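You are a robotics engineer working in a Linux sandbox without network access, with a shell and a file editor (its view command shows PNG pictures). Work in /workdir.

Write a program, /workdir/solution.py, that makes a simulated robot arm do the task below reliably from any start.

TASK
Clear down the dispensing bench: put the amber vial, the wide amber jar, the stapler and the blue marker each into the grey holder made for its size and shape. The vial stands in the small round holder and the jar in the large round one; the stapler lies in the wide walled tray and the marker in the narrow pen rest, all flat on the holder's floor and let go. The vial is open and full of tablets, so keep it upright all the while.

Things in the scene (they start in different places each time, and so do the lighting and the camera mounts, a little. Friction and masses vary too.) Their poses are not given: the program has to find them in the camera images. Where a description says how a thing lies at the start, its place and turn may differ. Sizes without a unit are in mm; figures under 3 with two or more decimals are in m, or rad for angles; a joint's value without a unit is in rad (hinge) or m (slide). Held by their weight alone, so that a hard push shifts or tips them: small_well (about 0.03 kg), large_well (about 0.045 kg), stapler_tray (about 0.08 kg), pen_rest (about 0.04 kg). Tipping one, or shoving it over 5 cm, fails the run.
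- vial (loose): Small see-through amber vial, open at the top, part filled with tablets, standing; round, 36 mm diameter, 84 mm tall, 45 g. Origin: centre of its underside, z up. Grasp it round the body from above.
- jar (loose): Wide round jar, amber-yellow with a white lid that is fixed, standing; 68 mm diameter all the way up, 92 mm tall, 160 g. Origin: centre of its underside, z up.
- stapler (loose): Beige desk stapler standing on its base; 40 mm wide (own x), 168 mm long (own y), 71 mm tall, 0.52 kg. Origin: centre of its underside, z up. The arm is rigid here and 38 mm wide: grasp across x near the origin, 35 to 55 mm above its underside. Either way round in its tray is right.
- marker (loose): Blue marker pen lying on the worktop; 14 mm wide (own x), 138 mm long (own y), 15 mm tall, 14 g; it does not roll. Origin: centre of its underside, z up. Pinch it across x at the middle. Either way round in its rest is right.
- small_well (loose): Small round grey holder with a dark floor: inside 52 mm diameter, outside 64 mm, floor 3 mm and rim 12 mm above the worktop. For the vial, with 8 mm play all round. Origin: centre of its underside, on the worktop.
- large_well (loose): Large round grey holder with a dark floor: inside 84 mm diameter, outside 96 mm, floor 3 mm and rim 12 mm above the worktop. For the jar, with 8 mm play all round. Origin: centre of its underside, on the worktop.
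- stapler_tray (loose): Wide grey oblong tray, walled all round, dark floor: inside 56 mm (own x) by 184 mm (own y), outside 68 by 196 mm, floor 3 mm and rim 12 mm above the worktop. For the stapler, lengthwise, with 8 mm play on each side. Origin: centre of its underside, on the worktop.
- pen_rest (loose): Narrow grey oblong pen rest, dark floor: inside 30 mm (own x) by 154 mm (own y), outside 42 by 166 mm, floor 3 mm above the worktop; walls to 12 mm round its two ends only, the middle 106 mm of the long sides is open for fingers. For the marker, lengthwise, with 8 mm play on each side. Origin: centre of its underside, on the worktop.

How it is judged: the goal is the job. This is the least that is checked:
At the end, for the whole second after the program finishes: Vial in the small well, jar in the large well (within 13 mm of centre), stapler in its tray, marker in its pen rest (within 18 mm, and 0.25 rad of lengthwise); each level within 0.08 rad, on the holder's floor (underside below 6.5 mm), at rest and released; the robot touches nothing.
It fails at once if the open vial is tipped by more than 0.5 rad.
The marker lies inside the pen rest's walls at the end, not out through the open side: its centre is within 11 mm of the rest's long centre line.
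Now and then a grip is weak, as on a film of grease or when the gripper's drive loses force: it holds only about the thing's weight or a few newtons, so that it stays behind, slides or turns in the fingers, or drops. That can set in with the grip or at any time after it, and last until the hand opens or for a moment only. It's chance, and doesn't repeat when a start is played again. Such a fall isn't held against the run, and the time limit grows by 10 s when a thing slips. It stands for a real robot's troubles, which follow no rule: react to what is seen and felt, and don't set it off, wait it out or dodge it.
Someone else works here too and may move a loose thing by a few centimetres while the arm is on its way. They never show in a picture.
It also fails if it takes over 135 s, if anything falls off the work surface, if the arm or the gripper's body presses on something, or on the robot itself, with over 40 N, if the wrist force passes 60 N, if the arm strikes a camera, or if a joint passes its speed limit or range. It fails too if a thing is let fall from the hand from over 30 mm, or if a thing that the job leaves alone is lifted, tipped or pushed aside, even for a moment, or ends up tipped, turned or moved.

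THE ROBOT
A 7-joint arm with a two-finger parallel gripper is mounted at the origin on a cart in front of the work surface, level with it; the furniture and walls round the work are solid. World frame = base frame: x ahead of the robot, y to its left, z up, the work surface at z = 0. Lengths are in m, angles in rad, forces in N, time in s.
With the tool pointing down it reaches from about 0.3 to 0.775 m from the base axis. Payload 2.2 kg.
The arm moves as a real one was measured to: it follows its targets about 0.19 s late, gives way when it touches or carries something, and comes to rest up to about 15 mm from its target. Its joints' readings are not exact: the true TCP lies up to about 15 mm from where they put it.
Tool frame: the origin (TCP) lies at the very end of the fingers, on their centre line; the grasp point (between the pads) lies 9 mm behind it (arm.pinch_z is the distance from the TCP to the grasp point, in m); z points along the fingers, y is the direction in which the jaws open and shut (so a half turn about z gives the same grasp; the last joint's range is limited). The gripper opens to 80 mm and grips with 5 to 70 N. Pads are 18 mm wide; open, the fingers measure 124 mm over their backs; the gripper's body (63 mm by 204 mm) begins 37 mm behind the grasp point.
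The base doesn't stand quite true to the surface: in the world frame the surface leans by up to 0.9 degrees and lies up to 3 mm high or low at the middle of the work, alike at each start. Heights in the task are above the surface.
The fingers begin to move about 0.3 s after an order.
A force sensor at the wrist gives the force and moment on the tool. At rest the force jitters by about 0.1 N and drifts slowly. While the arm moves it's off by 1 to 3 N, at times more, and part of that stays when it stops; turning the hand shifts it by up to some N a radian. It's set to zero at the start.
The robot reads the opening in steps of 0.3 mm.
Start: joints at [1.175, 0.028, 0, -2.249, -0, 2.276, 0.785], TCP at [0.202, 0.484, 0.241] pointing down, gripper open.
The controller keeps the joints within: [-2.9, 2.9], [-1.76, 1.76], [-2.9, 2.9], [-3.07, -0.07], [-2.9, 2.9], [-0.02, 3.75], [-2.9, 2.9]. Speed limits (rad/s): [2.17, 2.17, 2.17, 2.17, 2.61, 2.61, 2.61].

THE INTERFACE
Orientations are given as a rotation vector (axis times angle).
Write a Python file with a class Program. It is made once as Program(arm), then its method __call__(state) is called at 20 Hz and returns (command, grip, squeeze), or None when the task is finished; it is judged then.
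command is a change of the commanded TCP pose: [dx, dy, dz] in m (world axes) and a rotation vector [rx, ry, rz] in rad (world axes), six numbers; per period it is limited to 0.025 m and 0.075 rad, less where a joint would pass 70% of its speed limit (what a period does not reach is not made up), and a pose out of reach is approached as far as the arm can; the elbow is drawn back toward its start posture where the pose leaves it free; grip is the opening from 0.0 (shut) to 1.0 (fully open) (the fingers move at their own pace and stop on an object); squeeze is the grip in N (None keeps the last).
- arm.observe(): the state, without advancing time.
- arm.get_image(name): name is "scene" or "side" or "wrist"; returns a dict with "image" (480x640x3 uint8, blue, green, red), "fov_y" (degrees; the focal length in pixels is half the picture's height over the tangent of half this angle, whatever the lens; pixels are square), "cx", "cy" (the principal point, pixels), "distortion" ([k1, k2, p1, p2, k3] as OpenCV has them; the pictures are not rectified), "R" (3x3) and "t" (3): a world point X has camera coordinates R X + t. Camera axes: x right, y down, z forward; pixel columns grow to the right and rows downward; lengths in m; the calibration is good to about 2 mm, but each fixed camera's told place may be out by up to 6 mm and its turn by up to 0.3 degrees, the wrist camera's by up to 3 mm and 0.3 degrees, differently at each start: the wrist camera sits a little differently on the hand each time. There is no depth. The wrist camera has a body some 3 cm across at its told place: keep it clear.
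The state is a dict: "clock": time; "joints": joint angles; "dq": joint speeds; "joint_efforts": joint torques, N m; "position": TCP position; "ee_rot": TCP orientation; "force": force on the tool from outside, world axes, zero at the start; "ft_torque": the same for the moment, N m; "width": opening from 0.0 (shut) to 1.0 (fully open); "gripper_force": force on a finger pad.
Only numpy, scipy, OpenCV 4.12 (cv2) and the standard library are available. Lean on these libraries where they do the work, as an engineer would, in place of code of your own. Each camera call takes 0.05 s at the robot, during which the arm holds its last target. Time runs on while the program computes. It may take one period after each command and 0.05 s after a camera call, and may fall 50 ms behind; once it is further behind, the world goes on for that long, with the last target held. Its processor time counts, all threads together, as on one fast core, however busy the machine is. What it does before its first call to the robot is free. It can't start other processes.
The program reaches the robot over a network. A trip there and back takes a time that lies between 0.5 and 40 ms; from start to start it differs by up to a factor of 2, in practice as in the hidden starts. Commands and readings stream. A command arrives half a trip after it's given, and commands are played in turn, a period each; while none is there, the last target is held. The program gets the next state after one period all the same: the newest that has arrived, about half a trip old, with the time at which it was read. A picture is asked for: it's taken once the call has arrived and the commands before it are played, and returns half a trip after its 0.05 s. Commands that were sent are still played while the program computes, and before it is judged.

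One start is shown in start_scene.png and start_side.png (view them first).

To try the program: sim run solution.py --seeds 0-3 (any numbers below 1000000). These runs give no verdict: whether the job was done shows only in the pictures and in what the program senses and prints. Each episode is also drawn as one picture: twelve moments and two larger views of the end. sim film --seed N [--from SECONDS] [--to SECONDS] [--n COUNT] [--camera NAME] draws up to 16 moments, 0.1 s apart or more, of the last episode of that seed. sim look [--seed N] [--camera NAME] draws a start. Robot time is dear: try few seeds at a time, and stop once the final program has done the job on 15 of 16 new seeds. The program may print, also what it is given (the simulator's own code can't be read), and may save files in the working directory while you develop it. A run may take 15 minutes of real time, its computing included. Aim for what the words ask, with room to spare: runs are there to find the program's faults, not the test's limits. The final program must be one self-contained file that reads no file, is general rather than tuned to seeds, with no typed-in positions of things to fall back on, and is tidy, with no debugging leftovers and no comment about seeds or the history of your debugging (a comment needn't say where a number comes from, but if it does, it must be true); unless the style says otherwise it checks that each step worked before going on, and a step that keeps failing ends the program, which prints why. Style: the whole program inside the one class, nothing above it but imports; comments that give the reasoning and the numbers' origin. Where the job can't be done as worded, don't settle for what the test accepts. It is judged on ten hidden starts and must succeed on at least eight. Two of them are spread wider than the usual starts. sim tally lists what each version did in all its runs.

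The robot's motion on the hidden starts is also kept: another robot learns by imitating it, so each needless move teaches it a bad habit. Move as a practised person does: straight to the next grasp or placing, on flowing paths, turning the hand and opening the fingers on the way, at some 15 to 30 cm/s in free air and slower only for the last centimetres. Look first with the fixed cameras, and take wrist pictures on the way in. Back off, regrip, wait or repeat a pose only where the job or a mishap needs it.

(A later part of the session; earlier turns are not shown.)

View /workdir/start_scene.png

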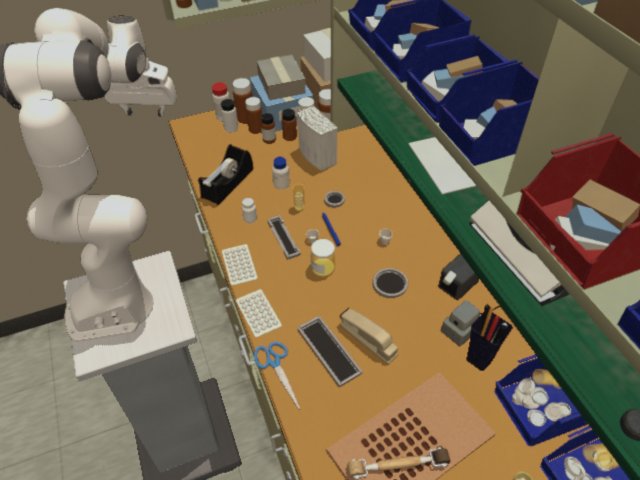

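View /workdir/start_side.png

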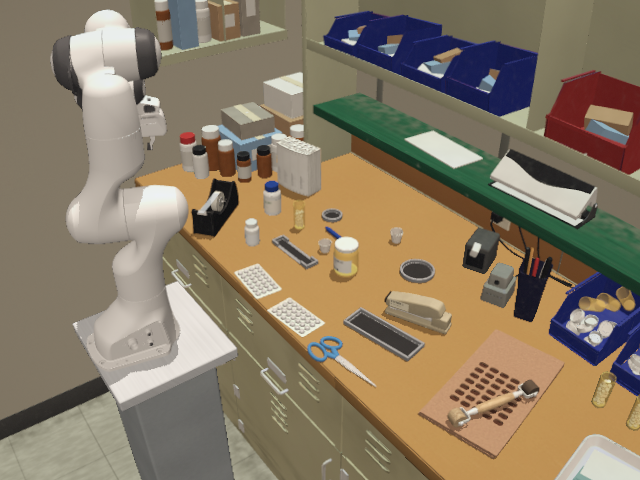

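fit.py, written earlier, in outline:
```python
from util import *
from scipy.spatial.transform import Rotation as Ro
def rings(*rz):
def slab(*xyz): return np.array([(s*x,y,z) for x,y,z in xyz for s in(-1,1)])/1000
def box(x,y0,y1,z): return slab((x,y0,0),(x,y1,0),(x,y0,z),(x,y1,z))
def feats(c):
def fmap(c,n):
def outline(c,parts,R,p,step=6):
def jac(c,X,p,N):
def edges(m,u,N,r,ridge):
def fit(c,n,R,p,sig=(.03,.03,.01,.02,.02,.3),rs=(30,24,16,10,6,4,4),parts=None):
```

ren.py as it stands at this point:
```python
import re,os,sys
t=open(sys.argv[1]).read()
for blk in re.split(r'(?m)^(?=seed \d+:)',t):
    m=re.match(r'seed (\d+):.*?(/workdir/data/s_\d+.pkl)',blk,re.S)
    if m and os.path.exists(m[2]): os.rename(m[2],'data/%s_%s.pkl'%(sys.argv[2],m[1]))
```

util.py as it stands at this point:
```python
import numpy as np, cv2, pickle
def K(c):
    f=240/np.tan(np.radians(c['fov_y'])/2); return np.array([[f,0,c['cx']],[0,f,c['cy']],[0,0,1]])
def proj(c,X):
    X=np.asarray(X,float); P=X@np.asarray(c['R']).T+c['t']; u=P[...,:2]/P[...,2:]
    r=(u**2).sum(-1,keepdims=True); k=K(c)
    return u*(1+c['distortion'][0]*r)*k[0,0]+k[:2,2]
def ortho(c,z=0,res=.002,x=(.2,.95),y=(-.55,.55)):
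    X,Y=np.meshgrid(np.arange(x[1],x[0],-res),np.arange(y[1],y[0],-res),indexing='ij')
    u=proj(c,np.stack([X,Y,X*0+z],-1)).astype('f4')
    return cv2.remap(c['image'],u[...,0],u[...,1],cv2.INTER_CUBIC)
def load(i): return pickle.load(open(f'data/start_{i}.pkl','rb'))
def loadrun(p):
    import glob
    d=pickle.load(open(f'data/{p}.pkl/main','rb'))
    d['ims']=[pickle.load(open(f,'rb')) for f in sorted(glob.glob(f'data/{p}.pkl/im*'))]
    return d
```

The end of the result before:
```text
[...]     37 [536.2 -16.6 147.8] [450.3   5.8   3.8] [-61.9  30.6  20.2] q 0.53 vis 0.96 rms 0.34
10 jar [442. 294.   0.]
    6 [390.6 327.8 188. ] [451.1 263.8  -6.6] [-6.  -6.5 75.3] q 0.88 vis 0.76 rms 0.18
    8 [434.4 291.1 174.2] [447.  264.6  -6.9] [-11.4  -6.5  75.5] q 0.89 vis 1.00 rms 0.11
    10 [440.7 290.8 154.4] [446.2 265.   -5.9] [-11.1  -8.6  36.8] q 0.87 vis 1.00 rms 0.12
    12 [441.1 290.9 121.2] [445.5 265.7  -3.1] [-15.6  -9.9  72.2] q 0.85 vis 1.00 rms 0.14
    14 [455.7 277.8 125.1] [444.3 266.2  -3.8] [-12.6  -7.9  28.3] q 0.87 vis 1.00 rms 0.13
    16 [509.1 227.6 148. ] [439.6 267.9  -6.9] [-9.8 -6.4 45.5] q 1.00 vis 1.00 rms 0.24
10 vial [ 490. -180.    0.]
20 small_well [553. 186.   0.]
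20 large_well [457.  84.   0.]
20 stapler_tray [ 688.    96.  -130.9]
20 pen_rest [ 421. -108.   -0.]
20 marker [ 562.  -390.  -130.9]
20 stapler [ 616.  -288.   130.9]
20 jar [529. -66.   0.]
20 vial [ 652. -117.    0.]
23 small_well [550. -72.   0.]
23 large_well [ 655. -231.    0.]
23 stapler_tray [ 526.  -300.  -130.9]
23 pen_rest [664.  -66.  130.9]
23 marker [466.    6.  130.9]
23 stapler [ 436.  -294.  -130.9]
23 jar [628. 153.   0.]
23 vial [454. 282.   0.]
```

```bash
cd /workdir; cat > an2.py <<'E'
from fit import *
from scipy.optimize import least_squares
np.set_printoptions(precision=1,suppress=True,linewidth=200)
DH=[(0,.333,0),(0,0,-1),(0,.316,1),(.0825,0,1),(-.0825,.384,-1),(0,0,1),(.088,0,1)]
def fk(q):
    T=np.eye(4);o=[]
    for (a,d,al),t in zip(DH,q):
        ca,sa,c,s=1-abs(al),al,np.cos(t),np.sin(t)
        T=T@np.array([[c,-s,0,a],[s*ca,c*ca,-sa,-d*sa],[s*sa,c*sa,ca,d*ca],[0,0,0,1]]);o.append(T)
    return np.array(o)
def pads(c):
    g=cv2.GaussianBlur(c['image'][...,1].astype('f4'),(3,3),.6); out=[]
    for (u0,u1,uc,sg) in ((100,200,135,1),(400,500,460,-1)):
        w=g[360:450,u0:u1]; dark=np.median(g[390:415,uc-6:uc+6]); bg=np.median(w[:,-8:] if sg>0 else w[:,:8])
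        m=np.clip((bg*.75+dark*.25-w)/(.5*(bg-dark)),0,1)
        ext=(m[:50,uc-u0:] if sg>0 else m[:50,:uc-u0+1]).sum(1); col=uc+sg*(np.sort(ext)[-12:].mean()-.5)
        cc=int(round(col-(38 if sg>0 else -28)))-u0
        row=400-.5+np.median(np.minimum.accumulate(m[40:,cc-6:cc+7],0).sum(0)); out+=[col,row]
    return np.array(out)
if __name__=='__main__':
  P=np.array([pads(load(i)['wrist']) for i in range(24)]); print(np.c_[P,P[:,2]-P[:,0],P[:,3]-P[:,1]]); print(P.mean(0),P.std(0))
  for s in (10,20,23):
    d=loadrun(f'hover_{s}'); obs=[o for o in pickle.load(open(f'data/obs_{s}','rb')) if o[1] in('small_well','large_well','stapler_tray','pen_rest','jar') and o[2]['q']>.8]
    st=d['log'][100][0]; T=fk(st['joints'])[-1]; print('fk',T[:3,:3].T@(st['position']-T[:3,3])*1000)
    names=sorted({o[1] for o in obs}); 
    F={i:fk((d['ims'][i][2]['joints']+d['ims'][i][3]['joints'])/2) for i in range(len(d['ims']))}
    def cam(i,x):
        c=d['ims'][i][1]; C=-c['R'].T@c['t']; z,o=F[i][:,:3,2],F[i][:,:3,3]
        dp=x[:7]@np.cross(z,C-o)+c['R'].T@x[7:10]+np.cross([x[13],x[14],0],C-[.55,0,0])+[0,0,x[15]]; w=x[:7]@z+c['R'].T@x[10:13]+[x[13],x[14],0]
        R=c['R']@Ro.from_rotvec(-w).as_matrix(); return dict(c,R=R,t=-R@(C+dp))
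    x0=np.r_[np.zeros(16),np.concatenate([[*f['p'][:2],Ro.from_matrix(f['R']).as_rotvec()[2],0] for n in names for f in [[o[2] for o in obs if o[1]==n][3]]])]
    sig=np.r_[[.01]*7,[.002]*3,[.003]*3,.01,.01,.003,[1,1,1,.002]*len(names)]
    def poses(x):
        out=[]
        for i,n,f in obs:
            c=d['ims'][i][1];c2=cam(i,x); k=16+4*names.index(n)
            p=c2['R'].T@(c['R']@f['p']+c['t']-c2['t']); R=c2['R'].T@c['R']@f['R']
            yaw=np.arctan2(R[1,0],R[0,0]); w=Ro.from_matrix(R@Rz(-yaw)).as_rotvec(); w[2]=(yaw-x[k+2])*(n in('stapler_tray','pen_rest'))
            out.append(np.r_[p-[x[k],x[k+1],x[k+3]],w])
        return np.array(out)
    W=[np.linalg.cholesky(np.linalg.inv(np.linalg.inv(f['H']/4+np.diag([1,1,1,10,10,10]))+np.diag([.0003]*3+[.002]*3)**2)).T for _,_,f in obs]
    def res(x): return np.r_[np.concatenate([w@e for w,e in zip(W,poses(x))]),(x-x0)/sig]
    r=least_squares(res,x0,loss='soft_l1',x_scale=.01); x=r.x
    print(s,'q',x[:7]*1000,'cam',x[7:13]*1000,'tab',x[13:16]*1000,'z',x[19::4]*1000,names,'pads',P[s]-P.mean(0))
    print(' before',poses(x0).std(0)*1000,'after',poses(x).std(0)*1000, r.fun.std())
    print(' vs fixed',[(x[16+4*k:18+4*k]-d['o'][n][:2])*1000 for k,n in enumerate(names)])
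    pickle.dump([cam(i,x) for i in F],open(f'data/cams_{s}','wb'))
E
python3 an2.py
```

```text
[[171.1 438.6 432.5 437.8 261.4  -0.8]
 [161.5 435.  422.5 436.2 261.    1.2]
 [170.7 435.5 428.8 437.3 258.1   1.8]
 [167.1 433.9 430.5 434.1 263.4   0.2]
 [171.  422.5 427.1 422.5 256.1   0. ]
 [170.9 420.  430.5 421.5 259.6   1.5]
 [168.4 437.  434.  436.8 265.6  -0.2]
 [164.3 432.2 426.5 433.2 262.2   1. ]
 [164.2 433.  425.5 436.1 261.3   3.1]
 [171.  433.4 433.5 434.  262.5   0.6]
 [164.7 432.1 421.2 432.5 256.5   0.4]
 [173.1 434.5 429.5 436.3 256.4   1.8]
 [164.3 432.9 430.5 433.3 266.2   0.3]
 [171.  434.2 434.5 435.8 263.5   1.6]
 [170.2 436.  431.5 436.8 261.3   0.8]
 [156.5 433.5 421.6 435.2 265.1   1.7]
 [165.  438.6 428.  440.7 263.1   2.1]
 [163.2 429.4 429.3 432.3 266.1   2.9]
 [167.4 440.6 431.5 442.6 264.1   2. ]
 [163.1 431.9 423.5 434.2 260.4   2.3]
 [167.1 433.1 430.5 433.2 263.4   0.1]
 [167.  429.4 429.5 431.2 262.5   1.8]
 [171.  431.4 428.5 432.2 257.5   0.8]
 [166.2 438.6 431.5 440.7 265.3   2.1]]
[167.1 433.2 428.9 434.4] [3.9 4.6 3.7 4.7]
fk [  0.   -0.  219.2]
10 q [ 2.6  4.3  5.6 -1.3 30.6 -1.6 -4.2] cam [ 1.  -0.2 -0.3  0.6 -0.9 -0.7] tab [-2.7 -1.4 -0.1] z [-7.7  2.  -0.1  0.2  0.5] ['jar', 'large_well', 'pen_rest', 'small_well', 'stapler_tray'] pads [-2.4 -1.1 -7.6 -1.9]
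 before [2.1 1.8 3.8 6.5 4.7 2.3] after [1.1 1.  1.  6.5 6.7 1.1] 1.316554161554385
 vs fixed [array([ -2.5, -21. ]), array([ -3.2, -13.9]), array([ 2.2, -9.5]), array([ -0.6, -11. ]), array([ -2.1, -11.1])]
fk [  0.   -0.  219.2]
20 q [87.7  4.3  9.1 -2.5 29.7 -6.  -4.8] cam [-0.6 -0.1 -0.1  3.5  0.8  0.3] tab [-2.9 -8.4 -1.9] z [-9.8  1.1 -0.6  1.3  1.5] ['jar', 'large_well', 'pen_rest', 'small_well', 'stapler_tray'] pads [ 0.  -0.1  1.6 -1.2]
 before [2.9 2.5 5.5 6.4 7.6 1.1] after [1.9 1.  0.9 5.3 9.2 0.7] 1.8342079031752623
 vs fixed [array([ 7.3, 51.8]), array([-7.7, 46.1]), array([10.5, 42.1]), array([-17.3,  51.5]), array([-9.5, 63.5])]
fk [  0.   -0.  219.2]
23 q [  3.3  -4.    6.5 -10.5  29.1   3.2  -5.2] cam [-0.3 -0.3  0.2  4.4 -1.8 -0.8] tab [-0.9 -7.1 -4.3] z [-7.1  1.6  1.7  0.6 -0.1] ['jar', 'large_well', 'pen_rest', 'small_well', 'stapler_tray'] pads [-0.8  5.4  2.6  6.3]
 before [2.  2.9 3.3 8.  8.1 2.2] after [0.9 0.9 0.8 7.7 7.5 0.8] 1.1926510568047397
 vs fixed [array([ 4. , -9.8]), array([ 7.6, -0. ]), array([ 9.4, -0.2]), array([ 2.8, -3.9]), array([6.2, 0.5])]
```

```bash
cd /workdir; sed -i "s/,'pen_rest','jar') and/,'pen_rest') and/; s/loss='soft_l1',//; s/print(np.c_\[P,P.*P\[:,1\]\]); //; s/\[.01\]\*7/[.003,.01,.01,.01,.03,.01,.01]/" an2.py
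cat >> an2.py <<'E'
    if s==10:
      for (i,n,f),e in zip(obs,poses(x)): print(i,n,e*1000,d['ims'][i][3]['dq']*10)
E
python3 an2.py
```

```text
[167.1 433.2 428.9 434.4] [3.9 4.6 3.7 4.7]
fk [  0.   -0.  219.2]
10 q [ 0.2  3.6  6.9 -5.3 28.3  1.3 -1.8] cam [ 1.5 -0.1 -0.9  3.  -0.2 -0.3] tab [-4.4 -0.5 -0.4] z [ 1.  -0.2 -0.2 -0.4] ['large_well', 'pen_rest', 'small_well', 'stapler_tray'] pads [-2.4 -1.1 -7.6 -1.9]
 before [1.7 1.8 1.8 6.8 4.5 2.4] after [0.3 0.3 0.6 6.2 6.5 1.3] 0.3451670160318698
 vs fixed [array([ -3.4, -14.5]), array([ 1.3, -8.9]), array([ -1.3, -10.8]), array([ -2.5, -11.5])]
37 small_well [ 0.  -0.  -0.4 11.5  6.8 -0. ] [-1.1  2.8  0.2  5.9  0.1 -3.1 -2.1]
38 small_well [-0.1 -0.1 -0.2 13.2  5.6  0. ] [-1.   3.   0.3  6.   0.1 -3.1 -1.8]
39 small_well [-0.3 -0.2 -0.3 12.6  5.  -0. ] [-0.9  2.8  0.3  5.5  0.  -2.7 -1.3]
40 small_well [-0.4 -0.2 -0.2 12.9  3.3 -0. ] [-0.5  1.9  0.3  3.3  0.  -1.5 -0.7]
41 small_well [-0.6 -0.4 -0.5 13.3  4.3 -0. ] [-0.2  1.1  0.3  0.   0.  -0.  -0. ]
42 small_well [-0.4  0.5  0.6 15.2  4.6  0. ] [-0.3  2.9  0.3 -0.  -0.   2.9  0. ]
47 small_well [-0.4 -0.2 -0.1 11.2  0.8 -0. ] [-1.7 -3.7 -0.  -3.4  0.   0.  -1.9]
48 small_well [-0.4 -0.2 -0.2  9.7  2.4 -0. ] [-1.4 -3.5 -0.4 -3.1  0.   0.  -1.9]
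49 small_well [-0.2 -0.   0.1 13.2  3.3  0. ] [-1.  -2.4 -0.3 -2.   0.  -0.5 -1.3]
50 small_well [-0.2 -0.  -0.2 15.5  3.1  0. ] [ 0.   0.1 -0.  -1.   0.  -0.  -0. ]
51 small_well [-0.2 -0.1 -0.2 14.5  3.1 -0. ] [-0.   2.8  0.  -0.8 -0.   3.9 -0.1]
52 small_well [-0.1 -0.2  0.1 10.1  3.8 -0. ] [-0.2  2.5  0.2  0.   0.   2.4  0. ]
53 small_well [-0.1 -0.   0.1 12.6  3.6 -0. ] [-0.1  0.   0.1 -0.  -0.   0.   0. ]
54 small_well [-0.1 -0.1  0.1 11.6  3.1 -0. ] [-0.3 -0.1  0.   0.  -0.   0.  -0.2]
55 small_well [-0.  -0.1  0.1  6.2  4.9  0. ] [-1.  -2.6 -0.  -1.9  0.  -0.  -1.1]
56 small_well [ 0.1  0.   0.  10.4  3.9  0. ] [-1.1 -4.  -0.1 -2.3 -0.  -1.8 -1.3]
57 small_well [ 0.2  0.  -0.4 14.5  2.4 -0. ] [-0.7 -3.1 -0.3 -1.8 -0.  -1.5 -1. ]
58 small_well [ 0.2  0.1 -0.4 15.4  1.9  0. ] [ 0.   0.1 -0.  -0.6  0.   0.  -0. ]
59 small_well [ 0.3 -0.1 -0.6 13.1  3.3 -0. ] [-0.   1.4 -0.  -0.6  0.   1.9 -0. ]
60 small_well [ 0.3 -0.  -0.4 11.5  4.7 -0. ] [-0.   1.6 -0.  -0.  -0.   1.4 -0. ]
61 small_well [ 0.3  0.1 -0.3 13.   6.6 -0. ] [-0.1  0.   0.1 -0.  -0.   0.  -0. ]
62 small_well [ 0.4 -0.  -0.4 12.7  4.  -0. ] [-0.4 -0.   0.   0.3 -0.  -0.  -0.9]
63 small_well [ 0.4  0.1 -0.3 12.   4.2 -0. ] [-1.4  0.7  0.   2.3  0.  -0.4 -2.5]
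64 small_well [ 0.3  0.2 -0.2 13.7 -0.6 -0. ] [-1.7  1.5  0.   4.2  0.  -2.7 -3.1]
65 small_well [ 0.3  0.2 -0.8 15.8 -3.5 -0. ] [-1.5  2.  -0.   4.7  0.  -2.8 -2.9]
16 large_well [ 0.1  0.2 -0.1  8.1 11.5  0. ] [-2.2  0.3 -0.4  2.2 -0.  -1.9 -2.7]
17 large_well [ 0.2  0.2  0.2  8.4  8.9 -0. ] [-2.1  0.8 -0.2  2.6 -0.  -1.8 -2.3]
18 large_well [ 0.1  0.2  0.3  6.6  7.8 -0. ] [-1.3  0.7  0.   1.9 -0.  -1.1 -1.3]
19 large_well [ 0.   0.  -0.   5.6  7.1 -0. ] [-0.3  1.   0.4  0.   0.1  0.  -0.1]
20 large_well [-0.  -0.1  0.   2.3  6.4 -0. ] [-0.6  3.2  0.8 -0.   0.4  3.4 -0.2]
21 large_well [-0.   0.   0.3  8.   3.8 -0. ] [-0.5  2.4  0.6 -0.   0.1  2.2 -0. ]
22 large_well [-0.1  0.1  0.3 12.2  4.9 -0. ] [-0.3  0.   0.3  0.   0.   0.  -0. ]
23 large_well [-0.1  0.1  0.3 12.9  3.7  0. ] [-0.4  0.   0.   0.  -0.   0.  -0. ]
24 large_well [-0.1  0.   0.3 10.9  5.9 -0. ] [-1.  -2.   0.  -2.5  0.   0.3 -0.3]
25 large_well [-0.   0.   0.2 -1.7  5.2 -0. ] [-1.3 -3.8 -0.4 -4.2 -0.   0.3 -0.6]
26 large_well [-0.   0.1  0.1  6.3  6.1 -0. ] [-1.2 -4.3 -0.9 -4.4 -0.   0.  -0.9]
27 large_well [ 0.   0.1  0.1  6.6  7.2 -0. ] [-1.3 -4.  -0.9 -3.8 -0.7 -0.  -0.6]
37 stapler_tray [ 0.4  0.2 -0.5  1.6  4.9 -0.1] [-1.1  2.8  0.2  5.9  0.1 -3.1 -2.1]
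38 stapler_tray [ 0.3  0.1 -0.5  0.6  5.8  0.4] [-1.   3.   0.3  6.   0.1 -3.1 -1.8]
39 stapler_tray [ 0.   0.2  0.2 -0.9  5.6 -0. ] [-0.9  2.8  0.3  5.5  0.  -2.7 -1.3]
40 stapler_tray [ 0.   0.1  0.2 -1.1  6.2  0. ] [-0.5  1.9  0.3  3.3  0.  -1.5 -0.7]
41 stapler_tray [-0.   0.   0.2 -0.3  5.4 -0. ] [-0.2  1.1  0.3  0.   0.  -0.  -0. ]
42 stapler_tray [-0.1 -0.   0.1 -1.   6.8 -0.6] [-0.3  2.9  0.3 -0.  -0.   2.9  0. ]
43 stapler_tray [-0.   0.1  0.2 -1.6  2.5 -0. ] [-0.2  2.2  0.2  0.   0.   2.  -0. ]
44 stapler_tray [-0.1  0.2 -0.1  2.7  4.1  0. ] [-0.1 -0.   0.1  0.   0.  -0.   0. ]
45 stapler_tray [-0.1  0.1 -0.1  3.1  4.3 -0.1] [-0.4 -0.   0.  -0.  -0.   0.  -0.3]
46 stapler_tray [ 0.  -0.   0.2 -1.5  2.9  0. ] [-1.3 -2.1  0.  -2.1 -0.  -0.  -1.4]
47 stapler_tray [ 0.  -0.1  0.1 -0.1  4.3  0.7] [-1.7 -3.7 -0.  -3.4  0.   0.  -1.9]
48 stapler_tray [ 0.1 -0.5 -0.3  2.   6.   0.3] [-1.4 -3.5 -0.4 -3.1  0.   0.  -1.9]
49 stapler_tray [ 0.2 -0.6 -0.7  4.8  0.3  1.1] [-1.  -2.4 -0.3 -2.   0.  -0.5 -1.3]
50 stapler_tray [ 0.2 -0.5 -0.8  3.   4.2  1. ] [ 0.   0.1 -0.  -1.   0.  -0.  -0. ]
51 stapler_tray [ 0.2 -0.6 -1.   2.5  1.   0.6] [-0.   2.8  0.  -0.8 -0.   3.9 -0.1]
52 stapler_tray [ 0.2 -0.4 -0.4  2.1  4.   0.7] [-0.2  2.5  0.2  0.   0.   2.4  0. ]
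58 pen_rest [-0.7 -1.1 -2.4 10.8  2.9 -3. ] [ 0.   0.1 -0.  -0.6  0.   0.  -0. ]
59 pen_rest [-0.5 -0.9 -1.8  8.5  5.8 -1.7] [-0.   1.4 -0.  -0.6  0.   1.9 -0. ]
65 pen_rest [-0.6 -0.6 -1.8  8.6 -1.3 -3.1] [-1.5  2.  -0.   4.7  0.  -2.8 -2.9]
66 pen_rest [-0.8 -0.3 -2.1 12.8 -6.1 -4.7] [-1.2  2.   0.   4.3  0.  -2.4 -2.3]
67 pen_rest [ -0.4  -0.1  -0.9   5.6 -14.1  -3.4] [-0.5  1.2 -0.   2.3 -0.  -1.1 -0.9]
68 pen_rest [ -0.5   0.   -1.    8.  -16.6  -5. ] [-0.  1. -0.  0. -0. -0. -0.]
69 pen_rest [ -0.6  -0.   -1.    6.4 -12.8  -3.3] [-0.   3.   0.1  0.  -0.   3.  -0. ]
70 pen_rest [-1.5 -0.3 -2.1 -1.2 -5.  -0.3] [-0.1  2.2  0.2 -0.   0.   2.1  0. ]
74 pen_rest [ -0.2   0.1  -0.6   8.9 -18.2  -4.1] [-0.8 -4.1 -0.9 -4.3  0.1  0.   1. ]
75 pen_rest [  0.2  -0.    0.2  -7.8 -25.2   1.3] [-0.8 -4.2 -0.9 -4.1  0.  -0.   1. ]
76 pen_rest [ 0.1  0.   0.2 -3.6 -7.8  0.8] [-0.7 -3.2 -0.6 -2.9  0.  -0.   0.7]
77 pen_rest [-0.   0.1  0.6  1.1 -4.1 -0.5] [-0.1  0.2 -0.  -1.  -0.   0.6  0. ]
78 pen_rest [-0.1  0.   0.1 -1.4 -2.3 -0.4] [-0.3  3.   0.4 -1.   0.3  4.3  0. ]
79 pen_rest [ 0.   0.1  0.3 -5.2 -4.2 -0.3] [-0.4  2.7  0.4 -0.   0.2  2.6 -0. ]
80 pen_rest [ 0.1  0.1  0.1 -6.1 -0.5 -0. ] [-0.2  0.   0.2 -0.  -0.   0.  -0. ]
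fk [  0.   -0.  219.2]
20 q [ 0.2  0.1  6.4 -6.6 30.5 -0.7 -4.2] cam [ 0.5 -2.3  0.1  2.8  0.4 -0.2] tab [-1.8 -1.3 -3.1] z [ 0.8 -0.7  1.   0.3] ['large_well', 'pen_rest', 'small_well', 'stapler_tray'] pads [ 0.  -0.1  1.6 -1.2]
 before [2.1 2.5 1.8 6.4 7.8 1.2] after [ 0.2  0.2  0.4  6.1 10.   0.7] 0.30403842834681644
 vs fixed [array([1.5, 6. ]), array([2.1, 5.2]), array([1.1, 3. ]), array([1. , 2.4])]
fk [  0.   -0.  219.2]
23 q [  0.3  -4.4   8.3 -10.8  29.3   2.7  -5.5] cam [ 0.3 -0.2  1.   3.8 -1.4 -0.9] tab [-0.6 -7.5 -4.1] z [ 1.2  1.1  0.2 -0.7] ['large_well', 'pen_rest', 'small_well', 'stapler_tray'] pads [-0.8  5.4  2.6  6.3]
 before [1.9 2.8 1.7 8.  8.1 2.3] after [0.3 0.2 0.6 7.7 7.9 1. ] 0.4256643288511626
 vs fixed [array([ 7.8, -1.2]), array([ 9.8, -1.3]), array([ 3.1, -4.9]), array([ 6.3, -0.4])]
```

```bash
cd /workdir; cat > probe2.py <<'E'
import numpy as np, pickle, time, os
from scipy.spatial.transform import Rotation as Ro
class Program:
    def __init__(s,arm): s.arm=arm; s.g=s.run(); s.log=[]; s.ims=[]
    def __call__(s,st):
        s.st=st
        return next(s.g,None)
    def go(s,p,yaw,pitch,T,g=1):
        R=Ro.from_euler('y',pitch)*Ro.from_euler('z',yaw)*Ro.from_euler('x',np.pi)
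        d=np.r_[np.array(p)-s.p,(R*s.R.inv()).as_rotvec()]; n=int(T*20); u0=0
        for i in range(1,n+10):
            u=min(1,i/n); u=u*u*(3-2*u); s.log.append((s.st,s.p+d[:3]*u,g))
            yield d*(u-u0),g,20
            u0=u
        s.p,s.R=np.array(p),R
        im=s.arm.get_image('wrist'); s.ims.append(('',im,s.st,s.arm.observe()))
    def run(s):
        s.p=s.st['position'].copy(); s.R=Ro.from_rotvec(s.st['ee_rot']); h=np.pi/2
        yield from s.go([.56,0,.30],h,-.5,2.6)
        yield from s.go([.6,0,.17],h,-.85,1.2,0)
        yield from s.go([.55,0,.10],h,.6,2,1)
        yield from s.go([.45,0,.13],h,0,1)
        yield from s.go([.40,0,.10],h,-.7,1.2)
        yield from s.go([.45,-.13,.14],h,0,1.2)
        yield from s.go([.45,.08,.14],h,0,1.2)
        f='/workdir/data/s_%d.pkl'%int(time.time()*1000); os.mkdir(f)
        pickle.dump(dict(log=s.log),open(f+'/main','wb')); print(f)
        for i,m in enumerate(s.ims): pickle.dump(m,open(f+'/im%03d'%i,'wb'))
E
sim run probe2.py --seeds 10 | tee out1.txt; python3 ren.py out1.txt slant
python3 - <<'E'
from util import *
from scipy.optimize import least_squares
from scipy.signal import lfilter
d=loadrun('slant_10'); L=[m[1]['image'] for m in d['ims']]; L+=[L[0]*0]*2
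cv2.imwrite('a.png',np.vstack([np.hstack(L[i*3:i*3+3]) for i in range(3)]))
t=np.array([l[0]['clock'] for l in d['log']]);P=np.array([l[0]['position'] for l in d['log']]);Q=np.array([l[1] for l in d['log']])
print([(round(l[0]['clock'],2),l[2],round(l[0]['width']*80,1)) for l in d['log'][60:130:2]])
T=np.arange(0,t[-1],.005); U=Q[np.searchsorted(t,T,'right')-1]-Q[0]
def f(x):
    y=U
    for tau in x[1:]: a=np.exp(-.005/abs(tau)); y=lfilter([1-a],[1,-a],y,axis=0)
    return (np.array([np.interp(t-x[0],T,y[:,k]) for k in range(3)]).T+Q[0]-P).ravel()
for x0 in ([.05,.1],[.02,.08,.05]):
    r=least_squares(f,x0); print(r.x,r.fun.std())
for i in range(24):
    im=load(i)['wrist']['image'][20:100,450:560].reshape(-1,3); m=np.median(im,0)+4; print(i,m,(m/m[2]).round(2)[:2],end='; ')
E
```

View /workdir/a.png

```text
seed 10: ran (15.42 s)
  peaks (forces smoothed over 0.04 s; joint_speed as a share of its limit): {'wrist_N': 3.92, 'joint_speed': 0.68}
  printed:
    /workdir/data/s_1799217545268.pkl
seed 10 drawn, picture: /workdir/pics/film_33_10.png
1 run
[(2.98, 1, 80.0), (3.17, 0, 80.0), (3.27, 0, 80.0), (3.37, 0, 80.0), (3.47, 0, 79.7), (3.57, 0, 72.4), (3.67, 0, 62.9), (3.77, 0, 52.8), (3.87, 0, 43.0), (3.97, 0, 32.9), (4.07, 0, 23.1), (4.17, 0, 13.1), (4.27, 0, 3.5), (4.37, 0, 0.5), (4.47, 0, 0.5), (4.57, 0, 0.5), (4.67, 0, 0.5), (4.77, 1, 0.5), (4.95, 1, 0.5), (5.05, 1, 0.5), (5.15, 1, 0.5), (5.25, 1, 3.8), (5.35, 1, 12.8), (5.45, 1, 22.6), (5.55, 1, 32.7), (5.65, 1, 42.5), (5.75, 1, 52.5), (5.85, 1, 62.4), (5.95, 1, 72.4), (6.05, 1, 78.9), (6.15, 1, 80.0), (6.25, 1, 80.0), (6.35, 1, 80.0), (6.45, 1, 80.0), (6.55, 1, 80.0)]
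[0.00999845 0.24233361] 0.0212496504457249
[ 1.69945132e-03  2.50492906e-01 -8.59141961e-06] 0.021249084358000415
0 [ 17. 100. 160.] [0.11 0.62]; 1 [ 11. 113. 189.] [0.06 0.6 ]; 2 [ 13. 109. 178.] [0.07 0.61]; 3 [ 19. 123. 194.] [0.1  0.63]; 4 [ 14. 136. 216.] [0.06 0.63]; 5 [  8. 156. 239.] [0.03 0.65]; 6 [ 14. 120. 189.] [0.07 0.63]; 7 [ 14. 119. 193.] [0.07 0.62]; 8 [  4. 142. 233.] [0.02 0.61]; 9 [ 13. 122. 196.] [0.07 0.62]; 10 [ 11. 103. 171.] [0.06 0.6 ]; 11 [ 15. 111. 183.] [0.08 0.61]; 12 [ 20. 135. 209.] [0.1  0.65]; 13 [ 21. 121. 190.] [0.11 0.64]; 14 [13. 56. 93.] [0.14 0.6 ]; 15 [ 14. 130. 207.] [0.07 0.63]; 16 [ 13. 127. 204.] [0.06 0.62]; 17 [  7. 119. 199.] [0.04 0.6 ]; 18 [ 12. 110. 182.] [0.07 0.6 ]; 19 [ 17. 130. 207.] [0.08 0.63]; 20 [ 18.  99. 159.] [0.11 0.62]; 21 [ 17. 129. 205.] [0.08 0.63]; 22 [  9. 126. 205.] [0.04 0.61]; 23 [ 11.  98. 167.] [0.07 0.59];
```

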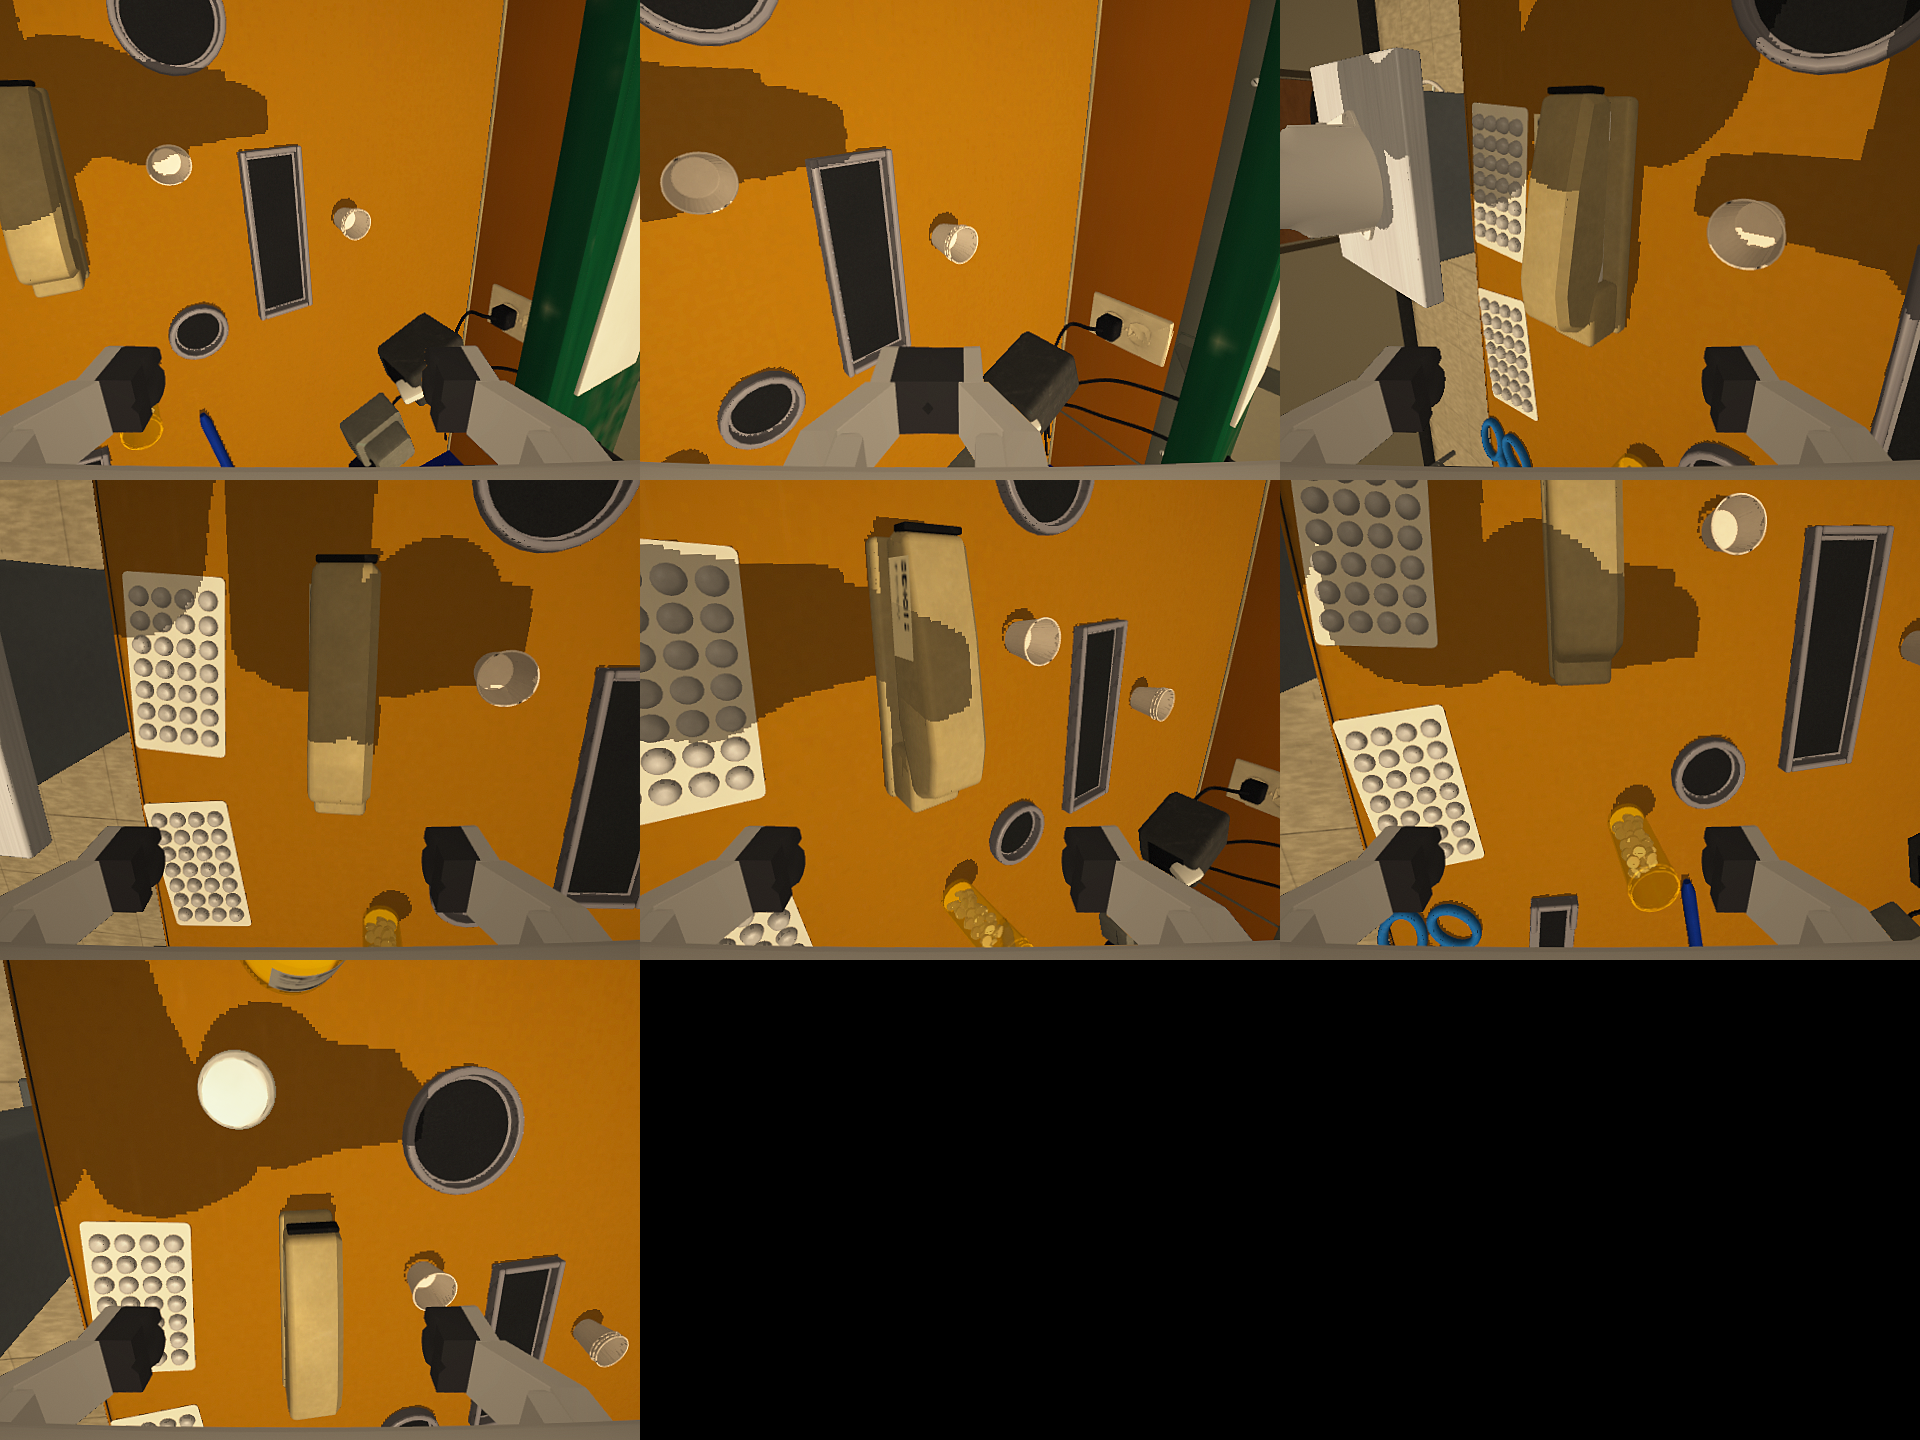

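```bash
cd /workdir; sed -i '/^    if s==10:/,$d' an2.py; cat >> an2.py <<'E'
    if s==10:
        d=loadrun('slant_10'); F={i:fk(m[3]['joints']) for i,m in enumerate(d['ims'])}
        pickle.dump([cam(i,x) for i in F],open('data/cams_slant','wb'))
E
python3 an2.py >/dev/null; cat > an3.py <<'E'
from fit import *
from scipy.optimize import least_squares
from scipy.signal import lfilter
np.set_printoptions(precision=1,suppress=True,linewidth=200)
C={s:pickle.load(open(f'data/cams_{s}','rb')) for s in (10,20,23)}; SL=pickle.load(open('data/cams_slant','rb'))
D={s:loadrun(f'hover_{s}') for s in C}
for s,d in D.items():
  t=np.array([l[0]['clock'] for l in d['log']]);P=np.array([l[0]['position'] for l in d['log']]);Q=np.array([l[1] for l in d['log']])
  T=np.arange(0,t[-1],.005); U=Q[np.maximum(0,np.searchsorted(np.r_[t[1:]-.05,99],T,'right')-1)]-Q[0]
  def f(x):
    y=U
    for tau in x[1:]: a=np.exp(-.005/abs(tau)); y=lfilter([1-a],[1,-a],y,axis=0)
    return (np.array([np.interp(t-x[0],T,y[:,k]) for k in range(3)]).T+Q[0]-P).ravel()
  for x0 in ([.05,.1],[.02,.08,.05]):
    r=least_squares(f,x0); print(r.x*1000,r.fun.std())
P=[]
for c in SL[:2]+[load(10)['scene'],load(10)['side']]:
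    im=c['image'].astype(int); m=((im[...,1]>im[...,2]*1.4)&(im[...,1]>im[...,0]*1.05)).astype('u1'); m=cv2.morphologyEx(m,cv2.MORPH_OPEN,np.ones((3,3)))
    pts=[(np.nonzero(m[v])[0].min()-.5,v) for v in range(130,330,5) if m[v].any()]
    q=cv2.undistortPoints(np.array(pts,'f4')[:,None],K(c),c['distortion'])[:,0]
    vx,vy,x0,y0=cv2.fitLine(q*500,cv2.DIST_HUBER,0,.01,.01).ravel()
    n=c['R'].T@np.cross([x0/500,y0/500,1],[vx,vy,0]); Cc=-c['R'].T@c['t']; print('shelf',Cc*1000,[(z,round((n@Cc-n[2]*z)/n[0],3)) for z in (.18,.2,.22,.24)])
def stap(v):
    return [slab((20,v[0],0),(20,v[0],v[1]),(v[2],-84,0),(v[2],-84,v[1])),
      slab((v[3],-v[4],5),(v[3],-v[4],v[5]),(v[3],40,v[5]),(v[3],40,5)),
      slab((v[6],v[7],v[8]),(19,v[9],v[10]),(19,v[9],v[11]),(v[12],v[13],v[14]),(v[12],v[15],71),(19,v[15],v[16]),(v[12],v[17],v[18]),(19,v[17],v[19]),(19,v[17],v[20]))]
SH=dict(stapler=(stap,[80,10,18,16,82,30,15,83,52,76,25,45,15,30,65,-20,62,-55,58,50,30]),
 jar=(lambda v:[rings((v[0],v[1]),(v[0],v[2]),(v[3],92))],[32.5,82,90,31]),
 vial=(lambda v:[rings((v[0],v[1]))],[17.3,83.5]),
 marker=(lambda v:[slab((7,-v[0],v[1]),(7,v[2],v[1]),(v[3],69,v[1]),(v[4],-69,v[1]),(v[5],-v[0],v[6]),(v[5],v[2],v[6]),(v[5],-v[0],v[7]),(v[5],v[2],v[7]))],[65,7,52,3.5,4,4.5,13,1.5]),
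 small_well=(lambda v:[rings((v[0],0),(v[1],v[2]),(v[3],12))],[32,32,9,30]),
 large_well=(lambda v:[rings((v[0],0),(v[1],v[2]),(v[3],12))],[48,48,9,46]),
 stapler_tray=(lambda v:[box(v[0],-v[1],v[1],v[2])],[34,98,10.5]),
 pen_rest=(lambda v:[box(v[3],-v[1],v[1],v[4]),box(v[0],53,v[1],v[2]),box(v[0],-v[1],-53,v[2])],[21,83,10.5,21,3]))
def dist(c,parts,R,p,q):
    o=[]
    for V in parts:
        u=proj(c,V@R.T+p); i=cv2.convexHull(u.astype('f4'),returnPoints=False)[:,0]; u=u[np.r_[i,i[0]]]; e=np.diff(u,axis=0); n=np.c_[e[:,1],-e[:,0]]/np.hypot(*e.T)[:,None]
        o.append((q@n.T-(u[:-1]*n).sum(1)).max(1))
    return np.min(o,0)
for n,(mk,v0) in SH.items():
    v=np.array(v0,float); pose={}
    for s in C:
        o=D[s]['o'][n]; own=[i for i,x in enumerate(D[s]['ims']) if x[0]==n]
        fs=[fit(C[s][own[-4]],n,Rz(o[2]),np.array([o[0]+a,o[1]+b,0]),sig=(.03,.03,.001,.002,.002,.3),parts=mk(v)) for a in (-.02,0,.02) for b in (-.02,0,.02)]
        f=max((f for f in fs if f),key=lambda f:f['q']); pose[s]=np.r_[f['p'][:2],Ro.from_matrix(f['R']).as_rotvec()[2]]
    for it in range(4):
        O=[]
        for s in C:
            for c in C[s][::2]+(SL*2 if s==10 else []):
                X,u,N,vis=outline(c,mk(v),Rz(pose[s][2]),np.r_[pose[s][:2],0])
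                if vis>.5:
                    e,ok=edges(fmap(c,n),u,N,(14,8,5,4)[it],n=='vial')
                    if ok.mean()>.5: O.append((s,c,(u+N*e[:,None])[ok]))
        def res(x):
            ps=dict(zip(C,x[-9:].reshape(3,3)/1000)); parts=mk(x[:-9]);Rs={s:Rz(ps[s][2]) for s in C}
            return np.r_[np.concatenate([dist(c,parts,Rs[s],np.r_[ps[s][:2],0],q) for s,c,q in O]),(x[:-9]-v0)*.5]
        r=least_squares(res,np.r_[v,np.ravel(list(pose.values()))*1000],loss='soft_l1',f_scale=.5,max_nfev=15); v=r.x[:-9]; pose=dict(zip(C,r.x[-9:].reshape(3,3)/1000))
    print(n,v,len(O),np.median(abs(r.fun)),r.fun.std())
E
python3 an3.py
```

```text
[188.3  96.3] 0.0037630897661666473
[164.   61.4  61.4] 0.003750322540768593
[225.1  65.3] 0.003373070272151406
[174.   57.2  57.2] 0.003355912542156175
[223.4  69.9] 0.0035567755267227534
[172.7  59.5  59.5] 0.0035410113099401393
shelf [519.6  77.5 382.5] [(0.18, np.float64(0.874)), (0.2, np.float64(0.839)), (0.22, np.float64(0.804)), (0.24, np.float64(0.769))]
shelf [529.2  74.2 282.2] [(0.18, np.float64(1.015)), (0.2, np.float64(0.92)), (0.22, np.float64(0.824)), (0.24, np.float64(0.729))]
shelf [  140.  -1019.1  1245.6] [(0.18, np.float64(0.86)), (0.2, np.float64(0.848)), (0.22, np.float64(0.836)), (0.24, np.float64(0.824))]
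shelf [ -328.3 -1133.7  1025. ] [(0.18, np.float64(0.939)), (0.2, np.float64(0.913)), (0.22, np.float64(0.886)), (0.24, np.float64(0.86))]
stapler [ 78.4  10.   19.2  17.1  83.1  38.1  16.5  82.1  42.4  65.    3.2  51.5  16.2  30.   60.3 -35.1  65.3 -62.1  58.   60.6  30. ] 33 0.5072095570386921 1.1158422574770783
jar [31.7 81.7 88.5 29.8] 22 0.4634037911166047 1.071946266931796
vial [16.7 83.3] 20 0.5385991817521472 1.3170432834612942
marker [69.3  5.4 55.2  3.6  4.   5.5 11.5  2.2] 31 0.36975906745364284 0.6329783457404897
small_well [31.6 31.9  9.9 28.5] 48 0.23639941935144293 0.44938324545466135
large_well [47.7 48.  10.  46.8] 33 0.234695291594619 0.3905341182846716
stapler_tray [33.9 97.8 11.3] 36 0.2807263379383187 0.6271437183002834
pen_rest [20.9 83.  10.7 20.8  3.8] 37 0.2217221531902851 0.549524281174095
```

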